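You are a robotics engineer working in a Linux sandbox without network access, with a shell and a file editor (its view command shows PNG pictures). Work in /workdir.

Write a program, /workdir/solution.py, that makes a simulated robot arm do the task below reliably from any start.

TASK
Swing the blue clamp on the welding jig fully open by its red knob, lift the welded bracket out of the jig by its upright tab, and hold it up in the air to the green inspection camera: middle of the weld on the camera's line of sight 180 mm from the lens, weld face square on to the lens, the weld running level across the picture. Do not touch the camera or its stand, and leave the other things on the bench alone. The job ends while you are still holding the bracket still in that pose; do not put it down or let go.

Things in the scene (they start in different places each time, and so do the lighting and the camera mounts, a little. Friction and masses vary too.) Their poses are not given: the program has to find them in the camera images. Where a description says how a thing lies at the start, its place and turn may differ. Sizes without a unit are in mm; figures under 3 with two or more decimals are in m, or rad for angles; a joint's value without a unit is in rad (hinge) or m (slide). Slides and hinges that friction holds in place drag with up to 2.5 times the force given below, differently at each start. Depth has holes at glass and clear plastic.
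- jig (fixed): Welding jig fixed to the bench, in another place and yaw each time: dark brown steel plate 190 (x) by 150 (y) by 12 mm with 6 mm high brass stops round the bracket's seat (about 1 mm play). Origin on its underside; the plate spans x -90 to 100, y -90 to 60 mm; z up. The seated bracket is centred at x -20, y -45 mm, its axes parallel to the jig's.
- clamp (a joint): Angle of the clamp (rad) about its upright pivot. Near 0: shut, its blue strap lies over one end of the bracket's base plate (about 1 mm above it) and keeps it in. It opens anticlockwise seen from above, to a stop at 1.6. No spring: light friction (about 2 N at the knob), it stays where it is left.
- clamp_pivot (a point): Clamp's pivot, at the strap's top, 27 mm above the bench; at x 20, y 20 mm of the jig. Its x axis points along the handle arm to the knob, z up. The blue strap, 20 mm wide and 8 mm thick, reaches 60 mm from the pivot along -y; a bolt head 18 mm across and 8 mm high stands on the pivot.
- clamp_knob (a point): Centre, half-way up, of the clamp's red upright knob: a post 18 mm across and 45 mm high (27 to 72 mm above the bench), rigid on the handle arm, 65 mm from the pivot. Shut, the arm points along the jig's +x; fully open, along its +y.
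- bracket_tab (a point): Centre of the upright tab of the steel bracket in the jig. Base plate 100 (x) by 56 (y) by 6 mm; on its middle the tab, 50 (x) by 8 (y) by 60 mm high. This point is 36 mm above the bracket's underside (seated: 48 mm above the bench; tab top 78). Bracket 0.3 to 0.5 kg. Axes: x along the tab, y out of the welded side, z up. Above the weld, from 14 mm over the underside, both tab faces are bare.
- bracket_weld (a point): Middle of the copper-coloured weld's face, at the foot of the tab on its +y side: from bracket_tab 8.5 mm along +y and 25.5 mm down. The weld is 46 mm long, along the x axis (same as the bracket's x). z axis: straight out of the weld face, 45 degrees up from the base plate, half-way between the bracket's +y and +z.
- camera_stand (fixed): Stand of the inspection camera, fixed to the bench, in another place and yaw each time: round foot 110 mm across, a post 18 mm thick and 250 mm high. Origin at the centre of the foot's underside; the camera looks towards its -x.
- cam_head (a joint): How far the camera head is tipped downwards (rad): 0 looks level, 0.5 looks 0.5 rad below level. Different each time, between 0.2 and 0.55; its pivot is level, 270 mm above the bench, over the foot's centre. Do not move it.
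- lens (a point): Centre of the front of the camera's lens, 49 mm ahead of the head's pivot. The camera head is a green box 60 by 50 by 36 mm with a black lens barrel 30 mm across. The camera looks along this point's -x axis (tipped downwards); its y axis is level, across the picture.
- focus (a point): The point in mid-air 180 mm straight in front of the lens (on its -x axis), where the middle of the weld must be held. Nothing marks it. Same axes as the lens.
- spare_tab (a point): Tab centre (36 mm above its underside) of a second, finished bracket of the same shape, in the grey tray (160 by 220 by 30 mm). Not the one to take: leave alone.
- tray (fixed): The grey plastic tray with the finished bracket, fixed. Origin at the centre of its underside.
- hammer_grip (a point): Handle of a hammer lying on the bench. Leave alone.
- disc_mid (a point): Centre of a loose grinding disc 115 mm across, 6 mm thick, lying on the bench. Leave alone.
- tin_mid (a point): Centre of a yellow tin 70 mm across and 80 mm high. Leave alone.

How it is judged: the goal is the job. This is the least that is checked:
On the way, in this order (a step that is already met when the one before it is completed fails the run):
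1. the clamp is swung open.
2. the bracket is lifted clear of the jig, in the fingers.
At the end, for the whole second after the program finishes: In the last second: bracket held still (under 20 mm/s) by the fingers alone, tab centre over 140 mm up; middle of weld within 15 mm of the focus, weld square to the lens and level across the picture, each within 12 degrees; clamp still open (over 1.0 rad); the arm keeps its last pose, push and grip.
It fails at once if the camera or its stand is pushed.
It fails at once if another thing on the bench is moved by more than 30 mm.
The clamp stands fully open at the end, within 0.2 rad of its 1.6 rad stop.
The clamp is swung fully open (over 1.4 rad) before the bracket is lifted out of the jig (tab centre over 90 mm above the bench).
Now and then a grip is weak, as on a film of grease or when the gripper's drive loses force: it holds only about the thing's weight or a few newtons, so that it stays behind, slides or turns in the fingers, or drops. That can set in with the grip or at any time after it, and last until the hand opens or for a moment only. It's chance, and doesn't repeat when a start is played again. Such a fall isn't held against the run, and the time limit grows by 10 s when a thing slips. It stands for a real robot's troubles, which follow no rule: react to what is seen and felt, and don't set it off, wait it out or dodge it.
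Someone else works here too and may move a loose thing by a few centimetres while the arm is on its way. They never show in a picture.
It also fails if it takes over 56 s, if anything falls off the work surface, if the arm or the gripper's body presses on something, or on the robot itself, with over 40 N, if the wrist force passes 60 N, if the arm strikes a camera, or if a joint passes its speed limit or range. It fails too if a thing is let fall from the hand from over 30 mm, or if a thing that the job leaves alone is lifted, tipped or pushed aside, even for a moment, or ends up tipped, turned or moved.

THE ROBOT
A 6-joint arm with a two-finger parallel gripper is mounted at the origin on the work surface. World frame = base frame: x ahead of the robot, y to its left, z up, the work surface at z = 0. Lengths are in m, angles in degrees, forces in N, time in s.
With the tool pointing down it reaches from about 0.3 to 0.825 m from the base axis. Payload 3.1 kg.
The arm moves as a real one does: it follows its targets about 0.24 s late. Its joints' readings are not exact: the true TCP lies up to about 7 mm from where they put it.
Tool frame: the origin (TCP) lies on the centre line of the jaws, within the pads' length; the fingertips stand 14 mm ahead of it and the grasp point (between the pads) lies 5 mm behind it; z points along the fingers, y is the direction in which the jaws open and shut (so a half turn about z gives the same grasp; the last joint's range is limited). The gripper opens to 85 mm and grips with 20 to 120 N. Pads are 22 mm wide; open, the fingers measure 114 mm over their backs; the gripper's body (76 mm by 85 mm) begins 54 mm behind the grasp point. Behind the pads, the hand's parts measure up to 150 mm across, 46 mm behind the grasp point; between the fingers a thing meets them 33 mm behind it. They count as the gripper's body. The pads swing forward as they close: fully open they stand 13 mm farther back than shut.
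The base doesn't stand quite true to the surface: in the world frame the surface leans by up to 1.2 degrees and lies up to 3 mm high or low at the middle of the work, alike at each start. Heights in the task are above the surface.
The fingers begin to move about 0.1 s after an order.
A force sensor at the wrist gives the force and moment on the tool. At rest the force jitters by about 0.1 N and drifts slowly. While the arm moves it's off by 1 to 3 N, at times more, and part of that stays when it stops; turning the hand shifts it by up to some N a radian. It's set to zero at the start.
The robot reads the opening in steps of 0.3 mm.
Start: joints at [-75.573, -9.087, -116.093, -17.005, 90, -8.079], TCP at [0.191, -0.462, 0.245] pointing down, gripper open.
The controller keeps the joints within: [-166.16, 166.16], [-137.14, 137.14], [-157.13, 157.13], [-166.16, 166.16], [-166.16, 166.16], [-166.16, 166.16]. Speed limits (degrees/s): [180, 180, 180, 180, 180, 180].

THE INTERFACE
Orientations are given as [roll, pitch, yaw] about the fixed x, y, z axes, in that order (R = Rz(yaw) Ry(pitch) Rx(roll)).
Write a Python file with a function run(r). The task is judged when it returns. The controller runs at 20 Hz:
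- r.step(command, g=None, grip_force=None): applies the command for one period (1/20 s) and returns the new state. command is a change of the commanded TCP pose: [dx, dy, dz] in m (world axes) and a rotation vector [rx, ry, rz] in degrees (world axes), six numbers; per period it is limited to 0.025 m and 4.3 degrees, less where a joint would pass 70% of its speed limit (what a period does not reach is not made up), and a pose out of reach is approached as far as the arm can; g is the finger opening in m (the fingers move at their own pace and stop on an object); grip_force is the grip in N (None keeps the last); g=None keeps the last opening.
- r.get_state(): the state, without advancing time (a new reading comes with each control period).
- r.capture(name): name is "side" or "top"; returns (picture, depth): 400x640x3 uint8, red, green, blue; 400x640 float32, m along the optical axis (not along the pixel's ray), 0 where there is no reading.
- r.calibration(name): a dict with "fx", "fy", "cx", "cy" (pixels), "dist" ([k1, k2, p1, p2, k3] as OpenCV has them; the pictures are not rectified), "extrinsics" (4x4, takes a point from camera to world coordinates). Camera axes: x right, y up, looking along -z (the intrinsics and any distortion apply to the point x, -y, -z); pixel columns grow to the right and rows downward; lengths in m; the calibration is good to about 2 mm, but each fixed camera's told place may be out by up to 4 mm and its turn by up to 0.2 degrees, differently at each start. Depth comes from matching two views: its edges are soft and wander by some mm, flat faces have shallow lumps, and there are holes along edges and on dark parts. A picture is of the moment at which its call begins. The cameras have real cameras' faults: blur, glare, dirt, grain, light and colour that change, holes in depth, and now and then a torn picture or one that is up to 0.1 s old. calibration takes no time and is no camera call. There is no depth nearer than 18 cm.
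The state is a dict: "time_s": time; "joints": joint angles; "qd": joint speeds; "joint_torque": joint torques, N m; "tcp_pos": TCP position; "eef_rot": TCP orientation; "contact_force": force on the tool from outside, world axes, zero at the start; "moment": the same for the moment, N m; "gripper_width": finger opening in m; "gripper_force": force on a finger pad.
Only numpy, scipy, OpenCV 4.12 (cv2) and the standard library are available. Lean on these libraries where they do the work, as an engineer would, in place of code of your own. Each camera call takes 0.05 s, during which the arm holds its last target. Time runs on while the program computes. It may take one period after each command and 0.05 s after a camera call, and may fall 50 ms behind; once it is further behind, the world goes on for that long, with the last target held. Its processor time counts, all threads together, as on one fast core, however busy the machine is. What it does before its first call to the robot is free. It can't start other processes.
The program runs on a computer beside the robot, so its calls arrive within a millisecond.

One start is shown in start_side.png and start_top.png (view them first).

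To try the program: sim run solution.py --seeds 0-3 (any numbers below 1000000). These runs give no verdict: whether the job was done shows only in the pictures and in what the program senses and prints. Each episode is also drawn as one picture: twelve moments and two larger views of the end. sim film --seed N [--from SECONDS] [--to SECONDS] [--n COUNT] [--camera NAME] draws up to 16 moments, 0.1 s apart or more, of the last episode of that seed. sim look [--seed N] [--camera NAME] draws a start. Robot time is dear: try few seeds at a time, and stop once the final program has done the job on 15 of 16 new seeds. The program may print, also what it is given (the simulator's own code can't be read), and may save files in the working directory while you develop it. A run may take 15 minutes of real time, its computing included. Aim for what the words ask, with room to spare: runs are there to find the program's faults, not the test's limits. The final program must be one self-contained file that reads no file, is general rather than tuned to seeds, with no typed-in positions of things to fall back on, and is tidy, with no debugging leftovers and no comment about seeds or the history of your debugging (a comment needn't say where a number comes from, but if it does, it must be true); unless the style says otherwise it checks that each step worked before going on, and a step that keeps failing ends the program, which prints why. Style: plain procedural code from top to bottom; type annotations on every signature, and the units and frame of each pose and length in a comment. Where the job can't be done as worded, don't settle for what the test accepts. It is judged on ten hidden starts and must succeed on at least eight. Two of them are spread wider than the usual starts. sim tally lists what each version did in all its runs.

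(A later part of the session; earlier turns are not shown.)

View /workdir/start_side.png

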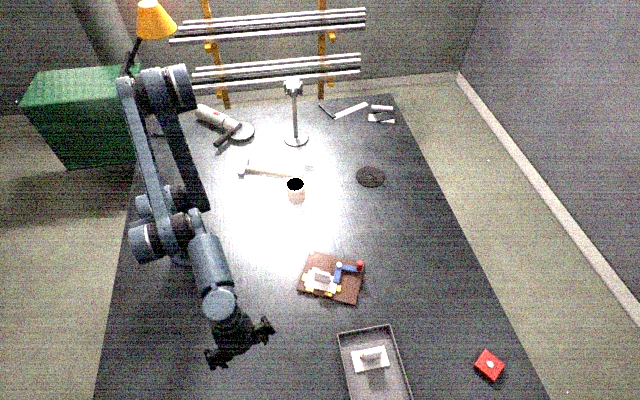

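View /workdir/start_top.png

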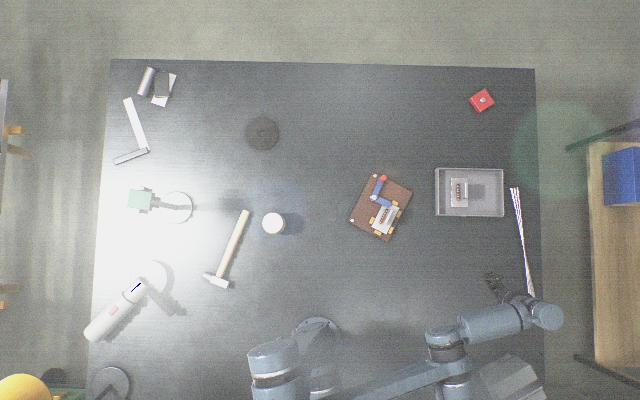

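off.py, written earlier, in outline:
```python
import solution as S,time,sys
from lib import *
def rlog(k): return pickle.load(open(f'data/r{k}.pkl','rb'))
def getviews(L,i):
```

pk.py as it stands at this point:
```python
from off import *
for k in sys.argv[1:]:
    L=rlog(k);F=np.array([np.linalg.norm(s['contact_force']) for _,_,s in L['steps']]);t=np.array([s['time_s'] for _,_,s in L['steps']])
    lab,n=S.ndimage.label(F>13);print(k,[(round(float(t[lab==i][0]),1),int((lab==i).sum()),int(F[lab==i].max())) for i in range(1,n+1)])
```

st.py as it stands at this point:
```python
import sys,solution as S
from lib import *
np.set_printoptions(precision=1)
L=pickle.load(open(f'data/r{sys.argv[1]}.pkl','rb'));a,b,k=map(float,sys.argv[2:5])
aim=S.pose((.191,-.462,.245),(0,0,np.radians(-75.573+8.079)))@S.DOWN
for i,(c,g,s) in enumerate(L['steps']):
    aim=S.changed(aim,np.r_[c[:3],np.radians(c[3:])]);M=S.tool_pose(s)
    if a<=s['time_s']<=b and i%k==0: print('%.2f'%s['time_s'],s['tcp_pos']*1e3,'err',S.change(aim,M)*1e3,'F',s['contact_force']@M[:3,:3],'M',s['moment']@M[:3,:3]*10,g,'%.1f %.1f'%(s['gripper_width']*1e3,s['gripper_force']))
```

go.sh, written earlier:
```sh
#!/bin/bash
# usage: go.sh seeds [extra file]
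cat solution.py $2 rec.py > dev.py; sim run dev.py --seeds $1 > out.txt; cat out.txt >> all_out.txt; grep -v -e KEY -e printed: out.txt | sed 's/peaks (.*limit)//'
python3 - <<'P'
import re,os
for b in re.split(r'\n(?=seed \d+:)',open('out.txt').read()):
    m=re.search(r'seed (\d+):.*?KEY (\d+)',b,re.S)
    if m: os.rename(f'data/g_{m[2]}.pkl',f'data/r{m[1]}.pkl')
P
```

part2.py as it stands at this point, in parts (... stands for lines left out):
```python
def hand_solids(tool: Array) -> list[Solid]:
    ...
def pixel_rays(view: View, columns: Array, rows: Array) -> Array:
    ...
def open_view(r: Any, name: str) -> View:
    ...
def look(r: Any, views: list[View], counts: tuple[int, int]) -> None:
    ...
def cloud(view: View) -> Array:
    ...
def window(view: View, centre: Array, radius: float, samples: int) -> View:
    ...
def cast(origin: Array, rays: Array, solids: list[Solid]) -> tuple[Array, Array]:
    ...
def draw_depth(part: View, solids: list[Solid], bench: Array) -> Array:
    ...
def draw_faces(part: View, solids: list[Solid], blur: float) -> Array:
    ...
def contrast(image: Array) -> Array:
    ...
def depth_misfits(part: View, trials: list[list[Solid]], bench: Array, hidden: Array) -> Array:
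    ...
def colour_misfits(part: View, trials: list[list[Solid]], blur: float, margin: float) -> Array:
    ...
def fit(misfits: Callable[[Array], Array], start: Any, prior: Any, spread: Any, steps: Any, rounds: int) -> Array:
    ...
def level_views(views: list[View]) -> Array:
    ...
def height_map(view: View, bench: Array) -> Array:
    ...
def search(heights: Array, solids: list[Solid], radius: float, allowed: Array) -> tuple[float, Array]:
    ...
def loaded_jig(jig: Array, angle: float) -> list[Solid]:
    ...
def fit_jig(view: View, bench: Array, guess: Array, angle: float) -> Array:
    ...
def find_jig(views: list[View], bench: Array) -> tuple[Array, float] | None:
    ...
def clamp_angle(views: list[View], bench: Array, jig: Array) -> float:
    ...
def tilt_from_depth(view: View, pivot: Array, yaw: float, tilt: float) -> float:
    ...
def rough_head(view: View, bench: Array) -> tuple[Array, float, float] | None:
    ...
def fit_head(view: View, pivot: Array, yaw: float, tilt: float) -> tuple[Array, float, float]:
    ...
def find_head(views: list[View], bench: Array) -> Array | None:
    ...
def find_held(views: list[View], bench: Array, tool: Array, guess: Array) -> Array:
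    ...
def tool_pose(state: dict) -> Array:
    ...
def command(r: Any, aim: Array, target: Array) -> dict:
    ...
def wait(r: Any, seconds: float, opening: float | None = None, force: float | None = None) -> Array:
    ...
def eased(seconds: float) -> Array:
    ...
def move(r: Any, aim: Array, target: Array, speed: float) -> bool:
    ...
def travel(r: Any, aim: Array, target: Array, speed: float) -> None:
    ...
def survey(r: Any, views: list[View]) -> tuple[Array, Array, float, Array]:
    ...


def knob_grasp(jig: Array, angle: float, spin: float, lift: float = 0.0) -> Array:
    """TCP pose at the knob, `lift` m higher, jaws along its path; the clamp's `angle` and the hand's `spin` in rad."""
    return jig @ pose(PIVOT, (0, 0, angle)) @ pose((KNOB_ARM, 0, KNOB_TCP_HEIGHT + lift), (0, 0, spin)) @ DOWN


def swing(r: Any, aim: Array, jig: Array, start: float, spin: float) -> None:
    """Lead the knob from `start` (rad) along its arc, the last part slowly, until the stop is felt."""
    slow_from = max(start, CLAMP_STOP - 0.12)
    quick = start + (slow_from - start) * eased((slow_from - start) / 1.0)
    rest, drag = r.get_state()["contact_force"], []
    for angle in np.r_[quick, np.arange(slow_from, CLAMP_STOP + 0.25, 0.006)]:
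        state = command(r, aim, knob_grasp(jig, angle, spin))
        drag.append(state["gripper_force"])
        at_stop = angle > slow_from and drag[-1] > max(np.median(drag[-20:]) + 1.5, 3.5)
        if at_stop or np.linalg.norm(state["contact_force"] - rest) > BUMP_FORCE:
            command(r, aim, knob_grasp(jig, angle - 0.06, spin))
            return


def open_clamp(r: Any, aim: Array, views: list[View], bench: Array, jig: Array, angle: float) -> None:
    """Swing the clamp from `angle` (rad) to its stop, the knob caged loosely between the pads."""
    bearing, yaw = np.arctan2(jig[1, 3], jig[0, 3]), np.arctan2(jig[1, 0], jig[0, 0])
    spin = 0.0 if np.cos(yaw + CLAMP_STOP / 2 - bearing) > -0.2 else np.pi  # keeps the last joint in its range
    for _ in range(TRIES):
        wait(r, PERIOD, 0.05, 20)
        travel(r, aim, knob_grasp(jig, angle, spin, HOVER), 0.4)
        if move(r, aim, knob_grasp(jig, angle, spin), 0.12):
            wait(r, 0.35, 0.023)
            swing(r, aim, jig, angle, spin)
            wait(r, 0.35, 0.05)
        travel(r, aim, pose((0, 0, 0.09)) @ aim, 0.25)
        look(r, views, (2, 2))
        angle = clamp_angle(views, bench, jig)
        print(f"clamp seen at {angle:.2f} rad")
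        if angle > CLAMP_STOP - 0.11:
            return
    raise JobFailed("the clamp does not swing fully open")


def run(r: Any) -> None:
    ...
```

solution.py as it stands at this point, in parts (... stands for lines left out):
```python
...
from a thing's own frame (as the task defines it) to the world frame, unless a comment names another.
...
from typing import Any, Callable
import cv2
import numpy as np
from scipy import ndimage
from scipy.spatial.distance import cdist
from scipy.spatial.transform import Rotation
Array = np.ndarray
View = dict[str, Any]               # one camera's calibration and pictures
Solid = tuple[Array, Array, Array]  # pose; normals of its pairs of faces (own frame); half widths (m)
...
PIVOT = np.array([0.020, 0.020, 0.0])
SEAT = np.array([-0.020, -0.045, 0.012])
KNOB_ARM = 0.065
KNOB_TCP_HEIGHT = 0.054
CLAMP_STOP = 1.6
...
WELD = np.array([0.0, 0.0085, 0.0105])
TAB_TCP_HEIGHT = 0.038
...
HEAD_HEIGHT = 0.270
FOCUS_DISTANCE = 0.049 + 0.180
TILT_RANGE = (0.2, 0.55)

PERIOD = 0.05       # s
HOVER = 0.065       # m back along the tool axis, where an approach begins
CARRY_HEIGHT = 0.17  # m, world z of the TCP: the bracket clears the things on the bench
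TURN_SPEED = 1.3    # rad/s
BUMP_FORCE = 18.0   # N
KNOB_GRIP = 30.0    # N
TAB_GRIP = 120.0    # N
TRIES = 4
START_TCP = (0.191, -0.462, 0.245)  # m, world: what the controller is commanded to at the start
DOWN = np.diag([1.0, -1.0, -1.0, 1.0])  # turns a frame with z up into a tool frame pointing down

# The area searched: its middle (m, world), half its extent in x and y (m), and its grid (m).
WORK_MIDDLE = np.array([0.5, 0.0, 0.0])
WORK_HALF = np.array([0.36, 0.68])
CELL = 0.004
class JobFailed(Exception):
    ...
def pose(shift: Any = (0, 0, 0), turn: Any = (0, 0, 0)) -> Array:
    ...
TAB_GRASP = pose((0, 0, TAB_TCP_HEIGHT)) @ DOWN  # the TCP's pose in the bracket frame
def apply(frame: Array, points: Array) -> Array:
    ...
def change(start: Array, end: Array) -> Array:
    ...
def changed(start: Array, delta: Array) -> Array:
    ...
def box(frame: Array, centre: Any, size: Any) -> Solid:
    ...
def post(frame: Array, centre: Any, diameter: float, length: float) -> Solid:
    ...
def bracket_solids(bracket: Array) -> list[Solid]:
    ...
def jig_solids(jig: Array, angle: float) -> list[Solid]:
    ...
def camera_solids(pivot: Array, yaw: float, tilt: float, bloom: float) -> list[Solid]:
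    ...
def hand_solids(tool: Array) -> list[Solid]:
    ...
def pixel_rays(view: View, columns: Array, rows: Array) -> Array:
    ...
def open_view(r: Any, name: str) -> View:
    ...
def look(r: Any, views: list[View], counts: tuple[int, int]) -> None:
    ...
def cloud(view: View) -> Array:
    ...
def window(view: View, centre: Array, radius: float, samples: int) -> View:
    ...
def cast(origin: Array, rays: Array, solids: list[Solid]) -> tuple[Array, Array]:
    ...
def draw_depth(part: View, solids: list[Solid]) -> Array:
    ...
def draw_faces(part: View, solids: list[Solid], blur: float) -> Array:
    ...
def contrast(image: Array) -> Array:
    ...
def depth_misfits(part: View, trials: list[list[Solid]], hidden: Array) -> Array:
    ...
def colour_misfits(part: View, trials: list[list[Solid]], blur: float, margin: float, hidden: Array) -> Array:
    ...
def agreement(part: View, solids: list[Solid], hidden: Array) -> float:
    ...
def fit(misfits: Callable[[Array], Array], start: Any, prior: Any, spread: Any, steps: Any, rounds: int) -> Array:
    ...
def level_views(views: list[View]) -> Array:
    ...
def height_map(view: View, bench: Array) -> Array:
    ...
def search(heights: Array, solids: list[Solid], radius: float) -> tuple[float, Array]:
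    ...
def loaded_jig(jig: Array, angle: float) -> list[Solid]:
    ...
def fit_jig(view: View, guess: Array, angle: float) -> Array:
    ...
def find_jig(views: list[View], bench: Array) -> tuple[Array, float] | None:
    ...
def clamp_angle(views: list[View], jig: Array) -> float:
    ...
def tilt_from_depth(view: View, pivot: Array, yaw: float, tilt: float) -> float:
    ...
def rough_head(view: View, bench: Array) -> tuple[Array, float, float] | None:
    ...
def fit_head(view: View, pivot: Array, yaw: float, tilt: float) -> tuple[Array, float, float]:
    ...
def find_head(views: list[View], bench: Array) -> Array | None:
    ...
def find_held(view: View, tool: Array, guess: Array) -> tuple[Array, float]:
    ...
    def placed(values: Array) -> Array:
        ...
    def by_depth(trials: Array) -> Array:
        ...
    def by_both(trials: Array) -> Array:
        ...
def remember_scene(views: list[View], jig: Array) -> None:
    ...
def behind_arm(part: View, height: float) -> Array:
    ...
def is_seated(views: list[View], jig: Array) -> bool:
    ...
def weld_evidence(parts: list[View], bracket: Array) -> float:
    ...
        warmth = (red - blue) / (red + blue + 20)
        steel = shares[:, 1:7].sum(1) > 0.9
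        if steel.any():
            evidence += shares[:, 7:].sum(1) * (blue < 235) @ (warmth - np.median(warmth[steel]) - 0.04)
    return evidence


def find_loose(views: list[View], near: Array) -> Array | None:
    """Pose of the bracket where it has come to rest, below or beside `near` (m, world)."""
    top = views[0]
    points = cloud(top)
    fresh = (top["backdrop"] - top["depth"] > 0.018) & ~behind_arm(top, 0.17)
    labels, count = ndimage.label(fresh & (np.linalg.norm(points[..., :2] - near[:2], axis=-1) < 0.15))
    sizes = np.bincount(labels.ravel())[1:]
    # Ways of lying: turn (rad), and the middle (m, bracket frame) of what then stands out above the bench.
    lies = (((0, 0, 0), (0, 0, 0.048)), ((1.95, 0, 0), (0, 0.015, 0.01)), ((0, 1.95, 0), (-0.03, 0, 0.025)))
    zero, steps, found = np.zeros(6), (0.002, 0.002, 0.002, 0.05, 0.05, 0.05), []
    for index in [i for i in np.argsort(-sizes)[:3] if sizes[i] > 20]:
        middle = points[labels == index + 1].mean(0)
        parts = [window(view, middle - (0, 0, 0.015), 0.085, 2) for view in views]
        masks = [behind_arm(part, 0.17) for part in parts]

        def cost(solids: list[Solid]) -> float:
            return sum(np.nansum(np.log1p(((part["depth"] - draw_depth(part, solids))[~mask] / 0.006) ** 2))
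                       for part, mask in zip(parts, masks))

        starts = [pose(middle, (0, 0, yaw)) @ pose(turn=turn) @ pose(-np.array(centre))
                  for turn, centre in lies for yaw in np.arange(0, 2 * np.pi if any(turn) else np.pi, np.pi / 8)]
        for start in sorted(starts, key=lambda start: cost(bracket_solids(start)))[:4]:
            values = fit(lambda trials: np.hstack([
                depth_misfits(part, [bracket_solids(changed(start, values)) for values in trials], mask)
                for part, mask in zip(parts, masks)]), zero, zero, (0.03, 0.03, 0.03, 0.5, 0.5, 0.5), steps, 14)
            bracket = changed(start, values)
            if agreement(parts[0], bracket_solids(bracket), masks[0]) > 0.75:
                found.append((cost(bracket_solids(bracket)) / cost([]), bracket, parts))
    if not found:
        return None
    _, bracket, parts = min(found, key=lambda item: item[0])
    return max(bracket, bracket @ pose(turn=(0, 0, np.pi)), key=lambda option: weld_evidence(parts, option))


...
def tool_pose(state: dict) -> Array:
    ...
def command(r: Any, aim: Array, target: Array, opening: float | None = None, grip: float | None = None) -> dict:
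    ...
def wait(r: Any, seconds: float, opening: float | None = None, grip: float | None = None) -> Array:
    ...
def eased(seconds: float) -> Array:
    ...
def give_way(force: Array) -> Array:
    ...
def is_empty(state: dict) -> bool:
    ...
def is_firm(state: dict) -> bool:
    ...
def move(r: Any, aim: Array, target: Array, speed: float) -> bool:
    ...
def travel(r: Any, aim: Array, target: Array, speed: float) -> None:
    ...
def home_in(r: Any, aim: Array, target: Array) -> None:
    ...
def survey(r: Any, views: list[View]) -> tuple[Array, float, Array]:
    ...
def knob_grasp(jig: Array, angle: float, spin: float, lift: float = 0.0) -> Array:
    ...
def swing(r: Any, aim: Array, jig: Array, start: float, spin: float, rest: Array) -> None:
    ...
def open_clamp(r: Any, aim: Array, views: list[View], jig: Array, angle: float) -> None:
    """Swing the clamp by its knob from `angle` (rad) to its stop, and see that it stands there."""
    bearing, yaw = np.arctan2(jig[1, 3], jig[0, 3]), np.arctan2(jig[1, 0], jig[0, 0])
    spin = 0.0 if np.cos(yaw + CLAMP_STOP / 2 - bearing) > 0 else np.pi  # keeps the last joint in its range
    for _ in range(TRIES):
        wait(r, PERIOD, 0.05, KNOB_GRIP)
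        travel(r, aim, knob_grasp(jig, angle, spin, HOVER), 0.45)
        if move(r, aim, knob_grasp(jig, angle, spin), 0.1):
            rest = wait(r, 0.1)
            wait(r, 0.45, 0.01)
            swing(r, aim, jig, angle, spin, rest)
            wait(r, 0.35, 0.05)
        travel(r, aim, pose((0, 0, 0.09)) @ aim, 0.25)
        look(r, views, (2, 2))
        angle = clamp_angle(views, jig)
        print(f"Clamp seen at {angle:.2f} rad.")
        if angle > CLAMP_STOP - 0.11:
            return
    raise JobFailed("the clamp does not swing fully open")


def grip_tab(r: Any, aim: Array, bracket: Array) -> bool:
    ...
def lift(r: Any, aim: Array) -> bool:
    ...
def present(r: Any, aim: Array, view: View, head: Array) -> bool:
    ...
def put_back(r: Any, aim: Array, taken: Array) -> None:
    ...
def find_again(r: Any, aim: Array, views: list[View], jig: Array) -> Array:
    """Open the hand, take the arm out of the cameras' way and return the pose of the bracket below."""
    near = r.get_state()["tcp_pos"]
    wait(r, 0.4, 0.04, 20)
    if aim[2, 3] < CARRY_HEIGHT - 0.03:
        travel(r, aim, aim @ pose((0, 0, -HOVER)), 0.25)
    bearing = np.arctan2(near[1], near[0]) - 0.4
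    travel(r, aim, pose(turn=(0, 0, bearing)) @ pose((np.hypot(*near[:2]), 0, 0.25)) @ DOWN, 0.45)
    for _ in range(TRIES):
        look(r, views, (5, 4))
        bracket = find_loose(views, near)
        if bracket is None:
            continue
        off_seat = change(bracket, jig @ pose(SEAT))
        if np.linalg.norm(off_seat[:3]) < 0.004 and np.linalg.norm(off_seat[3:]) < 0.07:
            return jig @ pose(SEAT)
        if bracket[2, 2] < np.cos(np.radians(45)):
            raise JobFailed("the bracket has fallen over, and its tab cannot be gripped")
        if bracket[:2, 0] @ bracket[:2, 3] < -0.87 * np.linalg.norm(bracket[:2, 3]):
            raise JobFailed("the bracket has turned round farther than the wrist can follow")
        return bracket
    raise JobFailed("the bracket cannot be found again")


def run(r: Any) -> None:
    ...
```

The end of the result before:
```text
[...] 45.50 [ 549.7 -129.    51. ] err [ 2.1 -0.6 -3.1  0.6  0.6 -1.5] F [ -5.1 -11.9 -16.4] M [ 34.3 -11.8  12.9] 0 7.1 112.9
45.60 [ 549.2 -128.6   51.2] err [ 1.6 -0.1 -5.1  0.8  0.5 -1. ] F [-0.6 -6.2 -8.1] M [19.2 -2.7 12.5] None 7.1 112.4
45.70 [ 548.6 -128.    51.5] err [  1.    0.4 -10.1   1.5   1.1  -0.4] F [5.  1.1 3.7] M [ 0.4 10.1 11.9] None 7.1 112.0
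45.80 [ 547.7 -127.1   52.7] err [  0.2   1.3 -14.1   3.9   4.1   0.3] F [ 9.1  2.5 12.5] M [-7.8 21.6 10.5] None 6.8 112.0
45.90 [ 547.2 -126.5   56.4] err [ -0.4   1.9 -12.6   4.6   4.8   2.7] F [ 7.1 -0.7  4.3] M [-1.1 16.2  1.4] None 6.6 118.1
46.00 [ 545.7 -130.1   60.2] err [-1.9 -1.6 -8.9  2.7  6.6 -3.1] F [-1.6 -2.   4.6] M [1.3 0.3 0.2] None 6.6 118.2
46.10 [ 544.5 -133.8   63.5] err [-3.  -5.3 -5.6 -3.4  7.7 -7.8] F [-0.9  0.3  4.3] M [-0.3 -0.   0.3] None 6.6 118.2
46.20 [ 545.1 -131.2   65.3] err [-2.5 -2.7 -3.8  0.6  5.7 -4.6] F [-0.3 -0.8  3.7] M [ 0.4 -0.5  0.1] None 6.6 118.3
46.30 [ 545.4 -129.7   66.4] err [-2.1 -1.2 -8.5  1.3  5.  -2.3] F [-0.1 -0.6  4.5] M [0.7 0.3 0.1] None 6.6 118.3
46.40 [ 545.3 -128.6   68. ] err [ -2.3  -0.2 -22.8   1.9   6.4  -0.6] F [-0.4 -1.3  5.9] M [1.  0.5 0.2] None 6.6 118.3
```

```bash
cd /workdir; cat > ed.py <<'E'
s=open('solution.py').read()
def rep(a,b):
    global s
    assert s.count(a)==1,a
    s=s.replace(a,b)
def fn(name,text):
    global s
    a=s.index('def '+name+'(');b=s.find('\n\n\n',a);b=len(s)-1 if b<0 else b
    s=s[:a]+text.strip('\n')+s[b:]
def save(): open('solution.py','w').write(s)
E
python3 - <<'E'
from ed import *
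rep("KNOB_GRIP = 30.0    # N\n","KNOB_PINCH = 6.0    # N on a pad: keeps the knob between the pads, yet lets it slide\nLIGHT_GRIP = 20.0   # N\n")
fn('swing','''
def swing(r: Any, aim: Array, jig: Array, start: float, spin: float) -> None:
    """Pinch the knob and lead it from `start` (rad) along its arc, the last part slowly, until the stop is felt."""
    rest = wait(r, 0.1)
    wait(r, 0.2, 0.023)
    slow_from = max(start, CLAMP_STOP - 0.13)
    quick = start + (slow_from - start) * eased((slow_from - start) / 0.9)
    opening, offset, drags = 0.0185, np.zeros(3), []  # m; m yielded across the arc, tool frame; N against the swing
    for angle in np.r_[[start] * 4, quick, np.arange(slow_from, CLAMP_STOP + 0.2, 0.006)]:
        state = command(r, aim, knob_grasp(jig, angle, spin) @ pose(offset), opening)
        opening = np.clip(opening + 0.00001 * (state["gripper_force"] - KNOB_PINCH), 0.016, 0.019)
        force = (state["contact_force"] - rest) @ tool_pose(state)[:3, :3]  # N, tool frame
        offset += give_way(force) * (1, 0, 1)
        drags.append(force[1] * np.cos(spin))
        if drags[-1] > (max(np.median(drags[-20:]) + 4, 8) if angle > slow_from else BUMP_FORCE):
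            command(r, aim, knob_grasp(jig, angle - 0.025, spin) @ pose(offset), 0.03)
            return
''')
rep("""            rest = wait(r, 0.1)
            wait(r, 0.45, 0.01)
            swing(r, aim, jig, angle, spin, rest)
""","""            swing(r, aim, jig, angle, spin)
""")
rep("0.05, KNOB_GRIP)","0.05, LIGHT_GRIP)")
fn('grip_tab','''
def squeeze(r: Any, aim: Array) -> None:
    """Close on the tab and build up the grip, letting the tab shift and turn the hand into line with it."""
    rest, rest_moment = wait(r, 0.15), r.get_state()["moment"]
    orders = [(opening, LIGHT_GRIP) for opening in np.linspace(0.02, 0, 14)]  # m, N
    orders += [(0, grip) for grip in (35, 50, 70, 95, TAB_GRIP, TAB_GRIP, TAB_GRIP)]
    for _ in range(60):
        state = r.get_state()
        force, twist = state["contact_force"] - rest, (state["moment"] - rest_moment) @ aim[:3, 2]  # N, N m
        turn = np.clip(0.04 * (twist - np.clip(twist, -0.1, 0.1)), -0.008, 0.008)  # rad
        command(r, aim, pose(give_way(force)) @ aim @ pose(turn=(0, 0, turn)), *orders[0])
        if np.linalg.norm(force) < 8 and abs(twist) < 0.25:
            orders.pop(0)
        if not orders:
            return
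    wait(r, 0.3, 0, TAB_GRIP)


def grip_tab(r: Any, aim: Array, bracket: Array) -> bool:
    """Grip the tab of the bracket at this pose, anew if the grip feels weak; True if it is firm."""
    wait(r, PERIOD, TAB_OPENING, LIGHT_GRIP)
    travel(r, aim, bracket @ pose((0, 0, HOVER)) @ TAB_GRASP, 0.4)
    if not move(r, aim, bracket @ TAB_GRASP, 0.1):
        return False
    for _ in range(TRIES):
        squeeze(r, aim)
        state = r.get_state()
        if is_firm(state) or is_empty(state):
            return is_firm(state)
        print(f"The grip feels wrong: {state['gripper_force']:.0f} N at {1000 * state['gripper_width']:.0f} mm.")
        wait(r, 0.3, TAB_OPENING, LIGHT_GRIP)
    return False
''')
rep("wait(r, 0.4, 0.04, 20)","wait(r, 0.3, TAB_OPENING, LIGHT_GRIP)")
rep("TRIES = 4","TAB_OPENING = 0.04  # m between the pads on the way to the tab\nTRIES = 4")
rep("< 0.004 and np.linalg.norm(off_seat[3:]) < 0.07","< 0.006 and np.linalg.norm(off_seat[3:]) < 0.15")
rep("""    _, bracket, parts = min(found, key=lambda item: item[0])
    return max(bracket, bracket @ pose(turn=(0, 0, np.pi)), key=lambda option: weld_evidence(parts, option))
""","""    _, bracket, parts = min(found, key=lambda item: item[0])
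    bracket = max(bracket, bracket @ pose(turn=(0, 0, np.pi)), key=lambda option: weld_evidence(parts, option))
    return fit_loose(parts, bracket, 1.0)
""")
rep("""            values = fit(lambda trials: np.hstack([
                depth_misfits(part, [bracket_solids(changed(start, values)) for values in trials], mask)
                for part, mask in zip(parts, masks)]), zero, zero, (0.03, 0.03, 0.03, 0.5, 0.5, 0.5), steps, 14)
            bracket = changed(start, values)
""","""            bracket = fit_loose(parts, start, False)
""")
rep("bracket, 1.0)","bracket, True)")
rep("zero, steps, found = np.zeros(6), (0.002, 0.002, 0.002, 0.05, 0.05, 0.05), []","found = []")
rep("def find_loose(",'''def fit_loose(parts: list[View], start: Array, use_colour: bool) -> Array:
    """A bracket's pose, refined from `start` by the depth of both windows and, if asked, the colours of the first."""
    masks = [behind_arm(part, 0.17) for part in parts]

    def misfits(trials: Array) -> Array:
        models = [bracket_solids(changed(start, values)) for values in trials]
        errors = [depth_misfits(part, models, mask) for part, mask in zip(parts, masks)]
        return np.hstack(errors + ([2 * colour_misfits(parts[0], models, 0.6, 2.5, masks[0])] if use_colour else []))

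    return changed(start, fit(misfits, np.zeros(6), np.zeros(6), [0.03] * 3 + [0.5] * 3, [0.002] * 3 + [0.05] * 3, 10))


def find_loose(''')
save()
E
cat > off2.py <<'E'
from off import *
import glob
for k in sys.argv[1:]:
    L=rlog(k);V=getviews(L,0);b=S.level_views(V);jig,a=S.find_jig(V,b)
    sc=[dict(v) for v in V];S.remember_scene(sc,jig);t=time.time()
    B=S.find_loose(sc,jig[:3,3]);seat=jig@S.pose(S.SEAT);P=[S.window(v,seat[:3,3],.085,2) for v in sc]
    c=S.change(B,seat) if B is not None else np.zeros(6)*np.nan
    print(k,(c[:3]*1e3).round(1),np.degrees(c[3:]).round(1),round(time.time()-t,2),[round(float(S.weld_evidence([p],seat@S.pose(turn=(0,0,a)))),1) for a in(0,np.pi) for p in P])
E
export OMP_NUM_THREADS=1 OPENBLAS_NUM_THREADS=1; python3 off2.py `seq 14 27`; ./go.sh 28-31 dbg.py | grep -v drawn; python3 pk.py 28 29 30 31;  python3 st.py 28 6.3 11.5 3
```

```text
14 [-0.9 -2.3 -0.4] [-1.8  1.3  0.3] 0.93 [2.8, 0.2, 0.0, -1.5]
15 [-1.2 -1.7 -0.9] [-1.7  3.6  0.9] 0.98 [1.4, -0.0, -0.8, -1.2]
16 [-2.1 -1.8 -1.2] [-1.2  1.9  1.3] 0.98 [2.7, -0.0, -0.1, -1.2]
17 [-2.4 -1.7 -1. ] [-0.7  2.1  0.5] 1.01 [2.4, 0.0, -0.1, -2.0]
18 [ 0.1 -0.6 -1.3] [-0.3  2.3  0.8] 0.99 [1.1, 0.0, -0.2, -0.8]
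19 [-1.3 -1.5 -1.3] [-0.6  2.1  1.3] 0.97 [2.3, 0.0, -0.0, -1.5]
20 [-0.3 -1.7 -0.1] [ 0.1 -0.1  1.9] 0.96 [1.6, 0.0, 0.0, -2.6]
21 [-2.3 -1.4 -0.8] [-0.4  2.  -1.2] 0.97 [3.0, 0.0, -0.5, -1.7]
22 [-0.8 -2.7  0.2] [-0.2 -1.5  0.1] 0.97 [2.4, 0.0, -0.0, -2.6]
23 [-0.8 -0.8 -0.4] [-0.2 -0.6 -0.6] 0.97 [2.8, 0.0, -0.3, -2.8]
24 [ 0.4 -1.3 -0.8] [-0.4  0.3  0.1] 0.95 [2.4, 0.0, 0.0, -1.8]
25 [-1.5 -1.1 -0.8] [-1.4  2.6  1.2] 0.88 [1.3, 0.0, -0.6, -1.7]
26 [ 0.2 -2.6 -1.1] [-0.6  0.6  1. ] 0.98 [2.8, -0.0, 0.0, -1.2]
27 [-1.8 -1.3 -2.6] [-6.8  4.5 -0.2] 0.95 [1.9, 0.0, -0.8, -1.9]
seed 28: ran (22.76 s, 0.56 s of it while the program computed)
  : {'wrist_N': 16.16, 'joint_speed': 0.35}
    Clamp seen at 1.60 rad.
      inhand [-0.5 -1.7 -2.5 20.8] 0.96
    Weld seen 2.9 mm and 1.2 degrees from the inspection pose.
    The weld is held before the lens.
seed 29: ran (24.66 s, 0.71 s of it while the program computed)
  : {'wrist_N': 20.22, 'joint_speed': 0.34}
    Clamp seen at 1.62 rad.
      inhand [-0.1 -2.9 -2.8 17.8] 0.99
    Weld seen 3.9 mm and 1.0 degrees from the inspection pose.
      inhand [ 0.  -3.3 -2.7 25. ] 0.99
    Weld seen 0.8 mm and 0.4 degrees from the inspection pose.
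    The weld is held before the lens.
seed 30: ran (24.0 s, 0.7 s of it while the program computed)
  : {'wrist_N': 16.8, 'joint_speed': 0.32}
    Clamp seen at 1.60 rad.
      inhand [-3.4 -4.2 -2.2 33.1] 0.91
    Weld seen 5.4 mm and 1.9 degrees from the inspection pose.
      inhand [-2.8 -3.8 -1.9 34.7] 0.92
    Weld seen 1.1 mm and 0.2 degrees from the inspection pose.
    The weld is held before the lens.
seed 31: ran (24.65 s, 0.85 s of it while the program computed)
  : {'wrist_N': 20.66, 'joint_speed': 0.33}
    Clamp seen at 1.60 rad.
      inhand [ 0.1 -3.4 -0.3 18.6] 1.0
    Weld seen 4.2 mm and 1.1 degrees from the inspection pose.
      inhand [-1.8 -2.9 -1.5  4.1] 0.99
    Weld seen 2.0 mm and 0.8 degrees from the inspection pose.
    The weld is held before the lens.
4 run
28 [(7.1, 2, 13), (7.2, 1, 13), (10.8, 2, 17)]
29 [(7.9, 2, 16), (11.0, 2, 17)]
30 [(6.1, 6, 17), (10.4, 2, 18)]
31 [(6.2, 7, 16), (10.9, 2, 21)]
6.42 [ 514.4 -183.9   56.1] err [ -2.3  -2.4   0.4  -0.1  -1.2 -52.3] F [ 1.9 -3.  -2.6] M [5.2 3.2 0.2] 0.018035866489633918 18.0 1.5
6.57 [ 513.8 -183.1   54.4] err [ -5.9  -4.7  -1.3  -1.2   2.9 -87.4] F [-0.1 -0.3 -1.1] M [-0.5  0.3 -0. ] 0.01787832002036623 18.0 0.2
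6.72 [ 514.5 -183.3   53.8] err [  -8.8   -9.4   -1.9   -5.6    5.2 -124.1] F [-5.6  3.  -3.3] M [ -5.5 -10.5   0.1] 0.01773885852892767 18.0 3.9
6.87 [ 516.7 -181.9   53.6] err [  -9.6  -14.    -2.2   -6.     5.  -157.6] F [-1.2  3.9  1. ] M [-5.5 -2.2  0.4] 0.017700995993063552 17.7 5.8
7.02 [ 519.8 -178.4   53.7] err [ -10.   -17.2   -1.9   -8.1    4.7 -186.9] F [5.6 5.  6.4] M [-8.1  9.6  0.1] 0.01770151783068548 17.7 6.6
7.17 [ 523.5 -173.6   53.8] err [ -10.2  -19.8   -0.5   -9.6    3.6 -206.6] F [8.8 5.9 7.5] M [-10.9  16.2  -0.3] 0.017725107738719086 17.7 7.1
7.32 [ 527.8 -167.1   53.8] err [  -9.   -21.5    0.7   -9.9    1.8 -218.5] F [9.1 7.  6.1] M [-11.5  17.3  -0.5] 0.01776028323178063 17.7 7.4
7.47 [ 531.9 -159.2   53.6] err [  -6.9  -22.4    1.1   -9.9    0.6 -217.9] F [8.5 6.9 2. ] M [-10.9  12.3  -0.6] 0.01780810867858003 17.7 8.0
7.62 [ 534.9 -150.6   53.5] err [  -4.4  -22.8    1.    -9.9    0.1 -214.2] F [ 4.5  7.6 -2.5] M [-11.3   8.7  -0.9] 0.017871206302762732 17.7 7.8
7.77 [ 536.9 -141.9   53.2] err [  -1.2  -22.3    0.5   -9.9    1.  -205.2] F [-5.5  3.9 -8.9] M [ -6.5 -10.3  -0.2] 0.017910960199207772 18.0 6.5
7.92 [ 537.8 -133.8   52.7] err [   2.8  -21.1   -1.1   -9.8    0.5 -189.7] F [-4.1  4.4 -9.6] M [-6.4 -7.   0.1] 0.017920172342628944 18.0 6.2
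8.07 [ 536.8 -125.4   52.9] err [   4.   -18.7   -1.5   -8.6    0.1 -166.2] F [8.5 5.4 0.8] M [-11.6  15.5  -0.7] 0.01791986523573171 18.0 5.5
8.22 [ 534.6 -118.1   52.9] err [   3.   -16.4   -1.4   -7.2    1.4 -138.3] F [8.  5.6 1.2] M [-11.1  13.5  -0.6] 0.017901498789832698 18.0 4.9
8.37 [ 532.8 -112.3   52.9] err [   2.1  -14.3   -1.4   -6.7    2.5 -106.5] F [6.  4.8 0.7] M [-10.5   9.8  -0.8] 0.017861758692570732 18.0 4.5
8.52 [ 531.3 -108.3   52.8] err [  1.2 -12.4  -1.4  -8.2   3.9 -71.9] F [ 2.2  5.6 -0.8] M [-9.1  4.  -0.5] 0.017820748909645485 18.0 4.7
8.67 [ 530.3 -105.9   52.8] err [  0.4 -10.3  -1.5  -8.4   4.8 -36.9] F [-0.4  4.1 -2.4] M [-8.  -1.2 -0.5] 0.017787474284478237 18.0 5.2
8.82 [ 529.5 -103.8   52.8] err [  0.2  -9.3  -1.5  -8.6   5.4 -33.5] F [-2.   3.1 -2.9] M [-7.5 -4.3 -0.6] 0.017768298267432262 18.0 5.6
8.97 [ 528.8 -102.5   52.7] err [  0.3  -9.   -1.5  -8.6   5.6 -34.1] F [-2.1  3.7 -2.6] M [-7.5 -4.7 -0.4] 0.017757572850518634 18.0 5.8
9.12 [ 528.2 -101.4   52.7] err [  0.4  -8.9  -1.5  -8.5   5.6 -34.6] F [-1.5  3.9 -2.3] M [-7.7 -4.  -0.5] 0.01775183493644815 18.0 5.9
9.27 [ 527.5 -100.2   52.8] err [  0.6  -8.7  -1.4  -8.4   5.4 -34.6] F [-0.8  4.2 -1.6] M [-7.7 -3.  -0.5] 0.017749146469392588 17.7 5.9
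9.42 [526.8 -99.1  52.8] err [  0.7  -8.6  -1.4  -8.4   5.4 -34.4] F [-1.   4.  -1.8] M [-8.2 -2.1 -0.7] 0.01774705727935653 17.7 6.0
9.57 [526.1 -97.9  52.8] err [  0.8  -8.4  -1.4  -8.3   5.2 -34.2] F [-0.5  4.6 -1.2] M [-8.3 -1.4 -0.7] 0.017745682815321497 17.7 6.0
9.72 [525.4 -96.8  52.8] err [  0.9  -8.3  -1.4  -8.2   5.1 -34. ] F [ 0.5  4.3 -0.6] M [-8.5 -0.6 -0.8] 0.01774427490302246 17.7 6.0
9.87 [524.6 -95.7  52.8] err [  0.9  -8.1  -1.4  -8.1   5.1 -33.8] F [ 0.3  4.  -1.2] M [-8.6  0.2 -0.8] 0.017742824521296434 17.7 6.0
10.02 [523.8 -94.6  52.8] err [  1.   -8.   -1.4  -8.    5.  -33.6] F [ 1.3  4.4 -0.6] M [-8.7  1.  -0.8] 0.01774116659582477 17.7 5.9
10.17 [523.  -93.6  52.8] err [  1.1  -7.8  -1.4  -7.9   4.9 -33.4] F [ 2.   4.4 -0.4] M [-8.8  1.6 -0.9] 0.01773952636063915 17.7 6.0
10.32 [522.2 -92.5  52.8] err [  1.2  -7.7  -1.4  -7.8   4.8 -33.2] F [ 1.5  4.6 -0.2] M [-8.9  2.3 -0.8] 0.017738177474819834 17.7 6.0
10.47 [521.4 -91.5  52.8] err [  1.2  -7.5  -1.4  -7.7   4.8 -33. ] F [2.3 5.1 0.3] M [-9.   2.8 -0.9] 0.017736865763299876 17.7 6.0
10.62 [520.5 -90.5  52.7] err [  1.3  -7.4  -1.4  -7.6   4.7 -32.8] F [2.2 4.5 0.3] M [-9.1  3.3 -0.9] 0.017735460459449105 17.7 5.9
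10.77 [519.9 -90.   52.9] err [ 0.  -6.3 -1.2 -8.   4.3 -2.4] F [ 4.9 12.7  6.3] M [-22.4   8.4  -0.5] 0.03 17.7 7.4
10.92 [518.7 -87.9  51.7] err [-1.2 -4.3 -2.3 -5.   6.6  3.9] F [ 0.4 -1.   0.2] M [ 0.3 -0.3 -0.3] 0.05 31.1 0.0
11.07 [519.5 -86.3  53. ] err [-0.4 -2.7 -1.1 -2.7  3.3  2.3] F [ 0.1 -0.7 -0.5] M [-0.1 -0.  -0.3] 0.05 50.0 0.0
11.22 [520.1 -84.8  54. ] err [ 0.2 -1.2 -6.1 -1.7  0.9  1.3] F [ 0.4 -1.   0.1] M [-0.2 -0.1 -0.3] None 50.0 0.0
11.37 [519.6 -83.9  58.3] err [ -0.3  -0.2 -29.2  -0.7   1.    0.8] F [ 1.1 -0.4  0.2] M [-0.2 -0.1 -0.2] None 50.0 0.0
```

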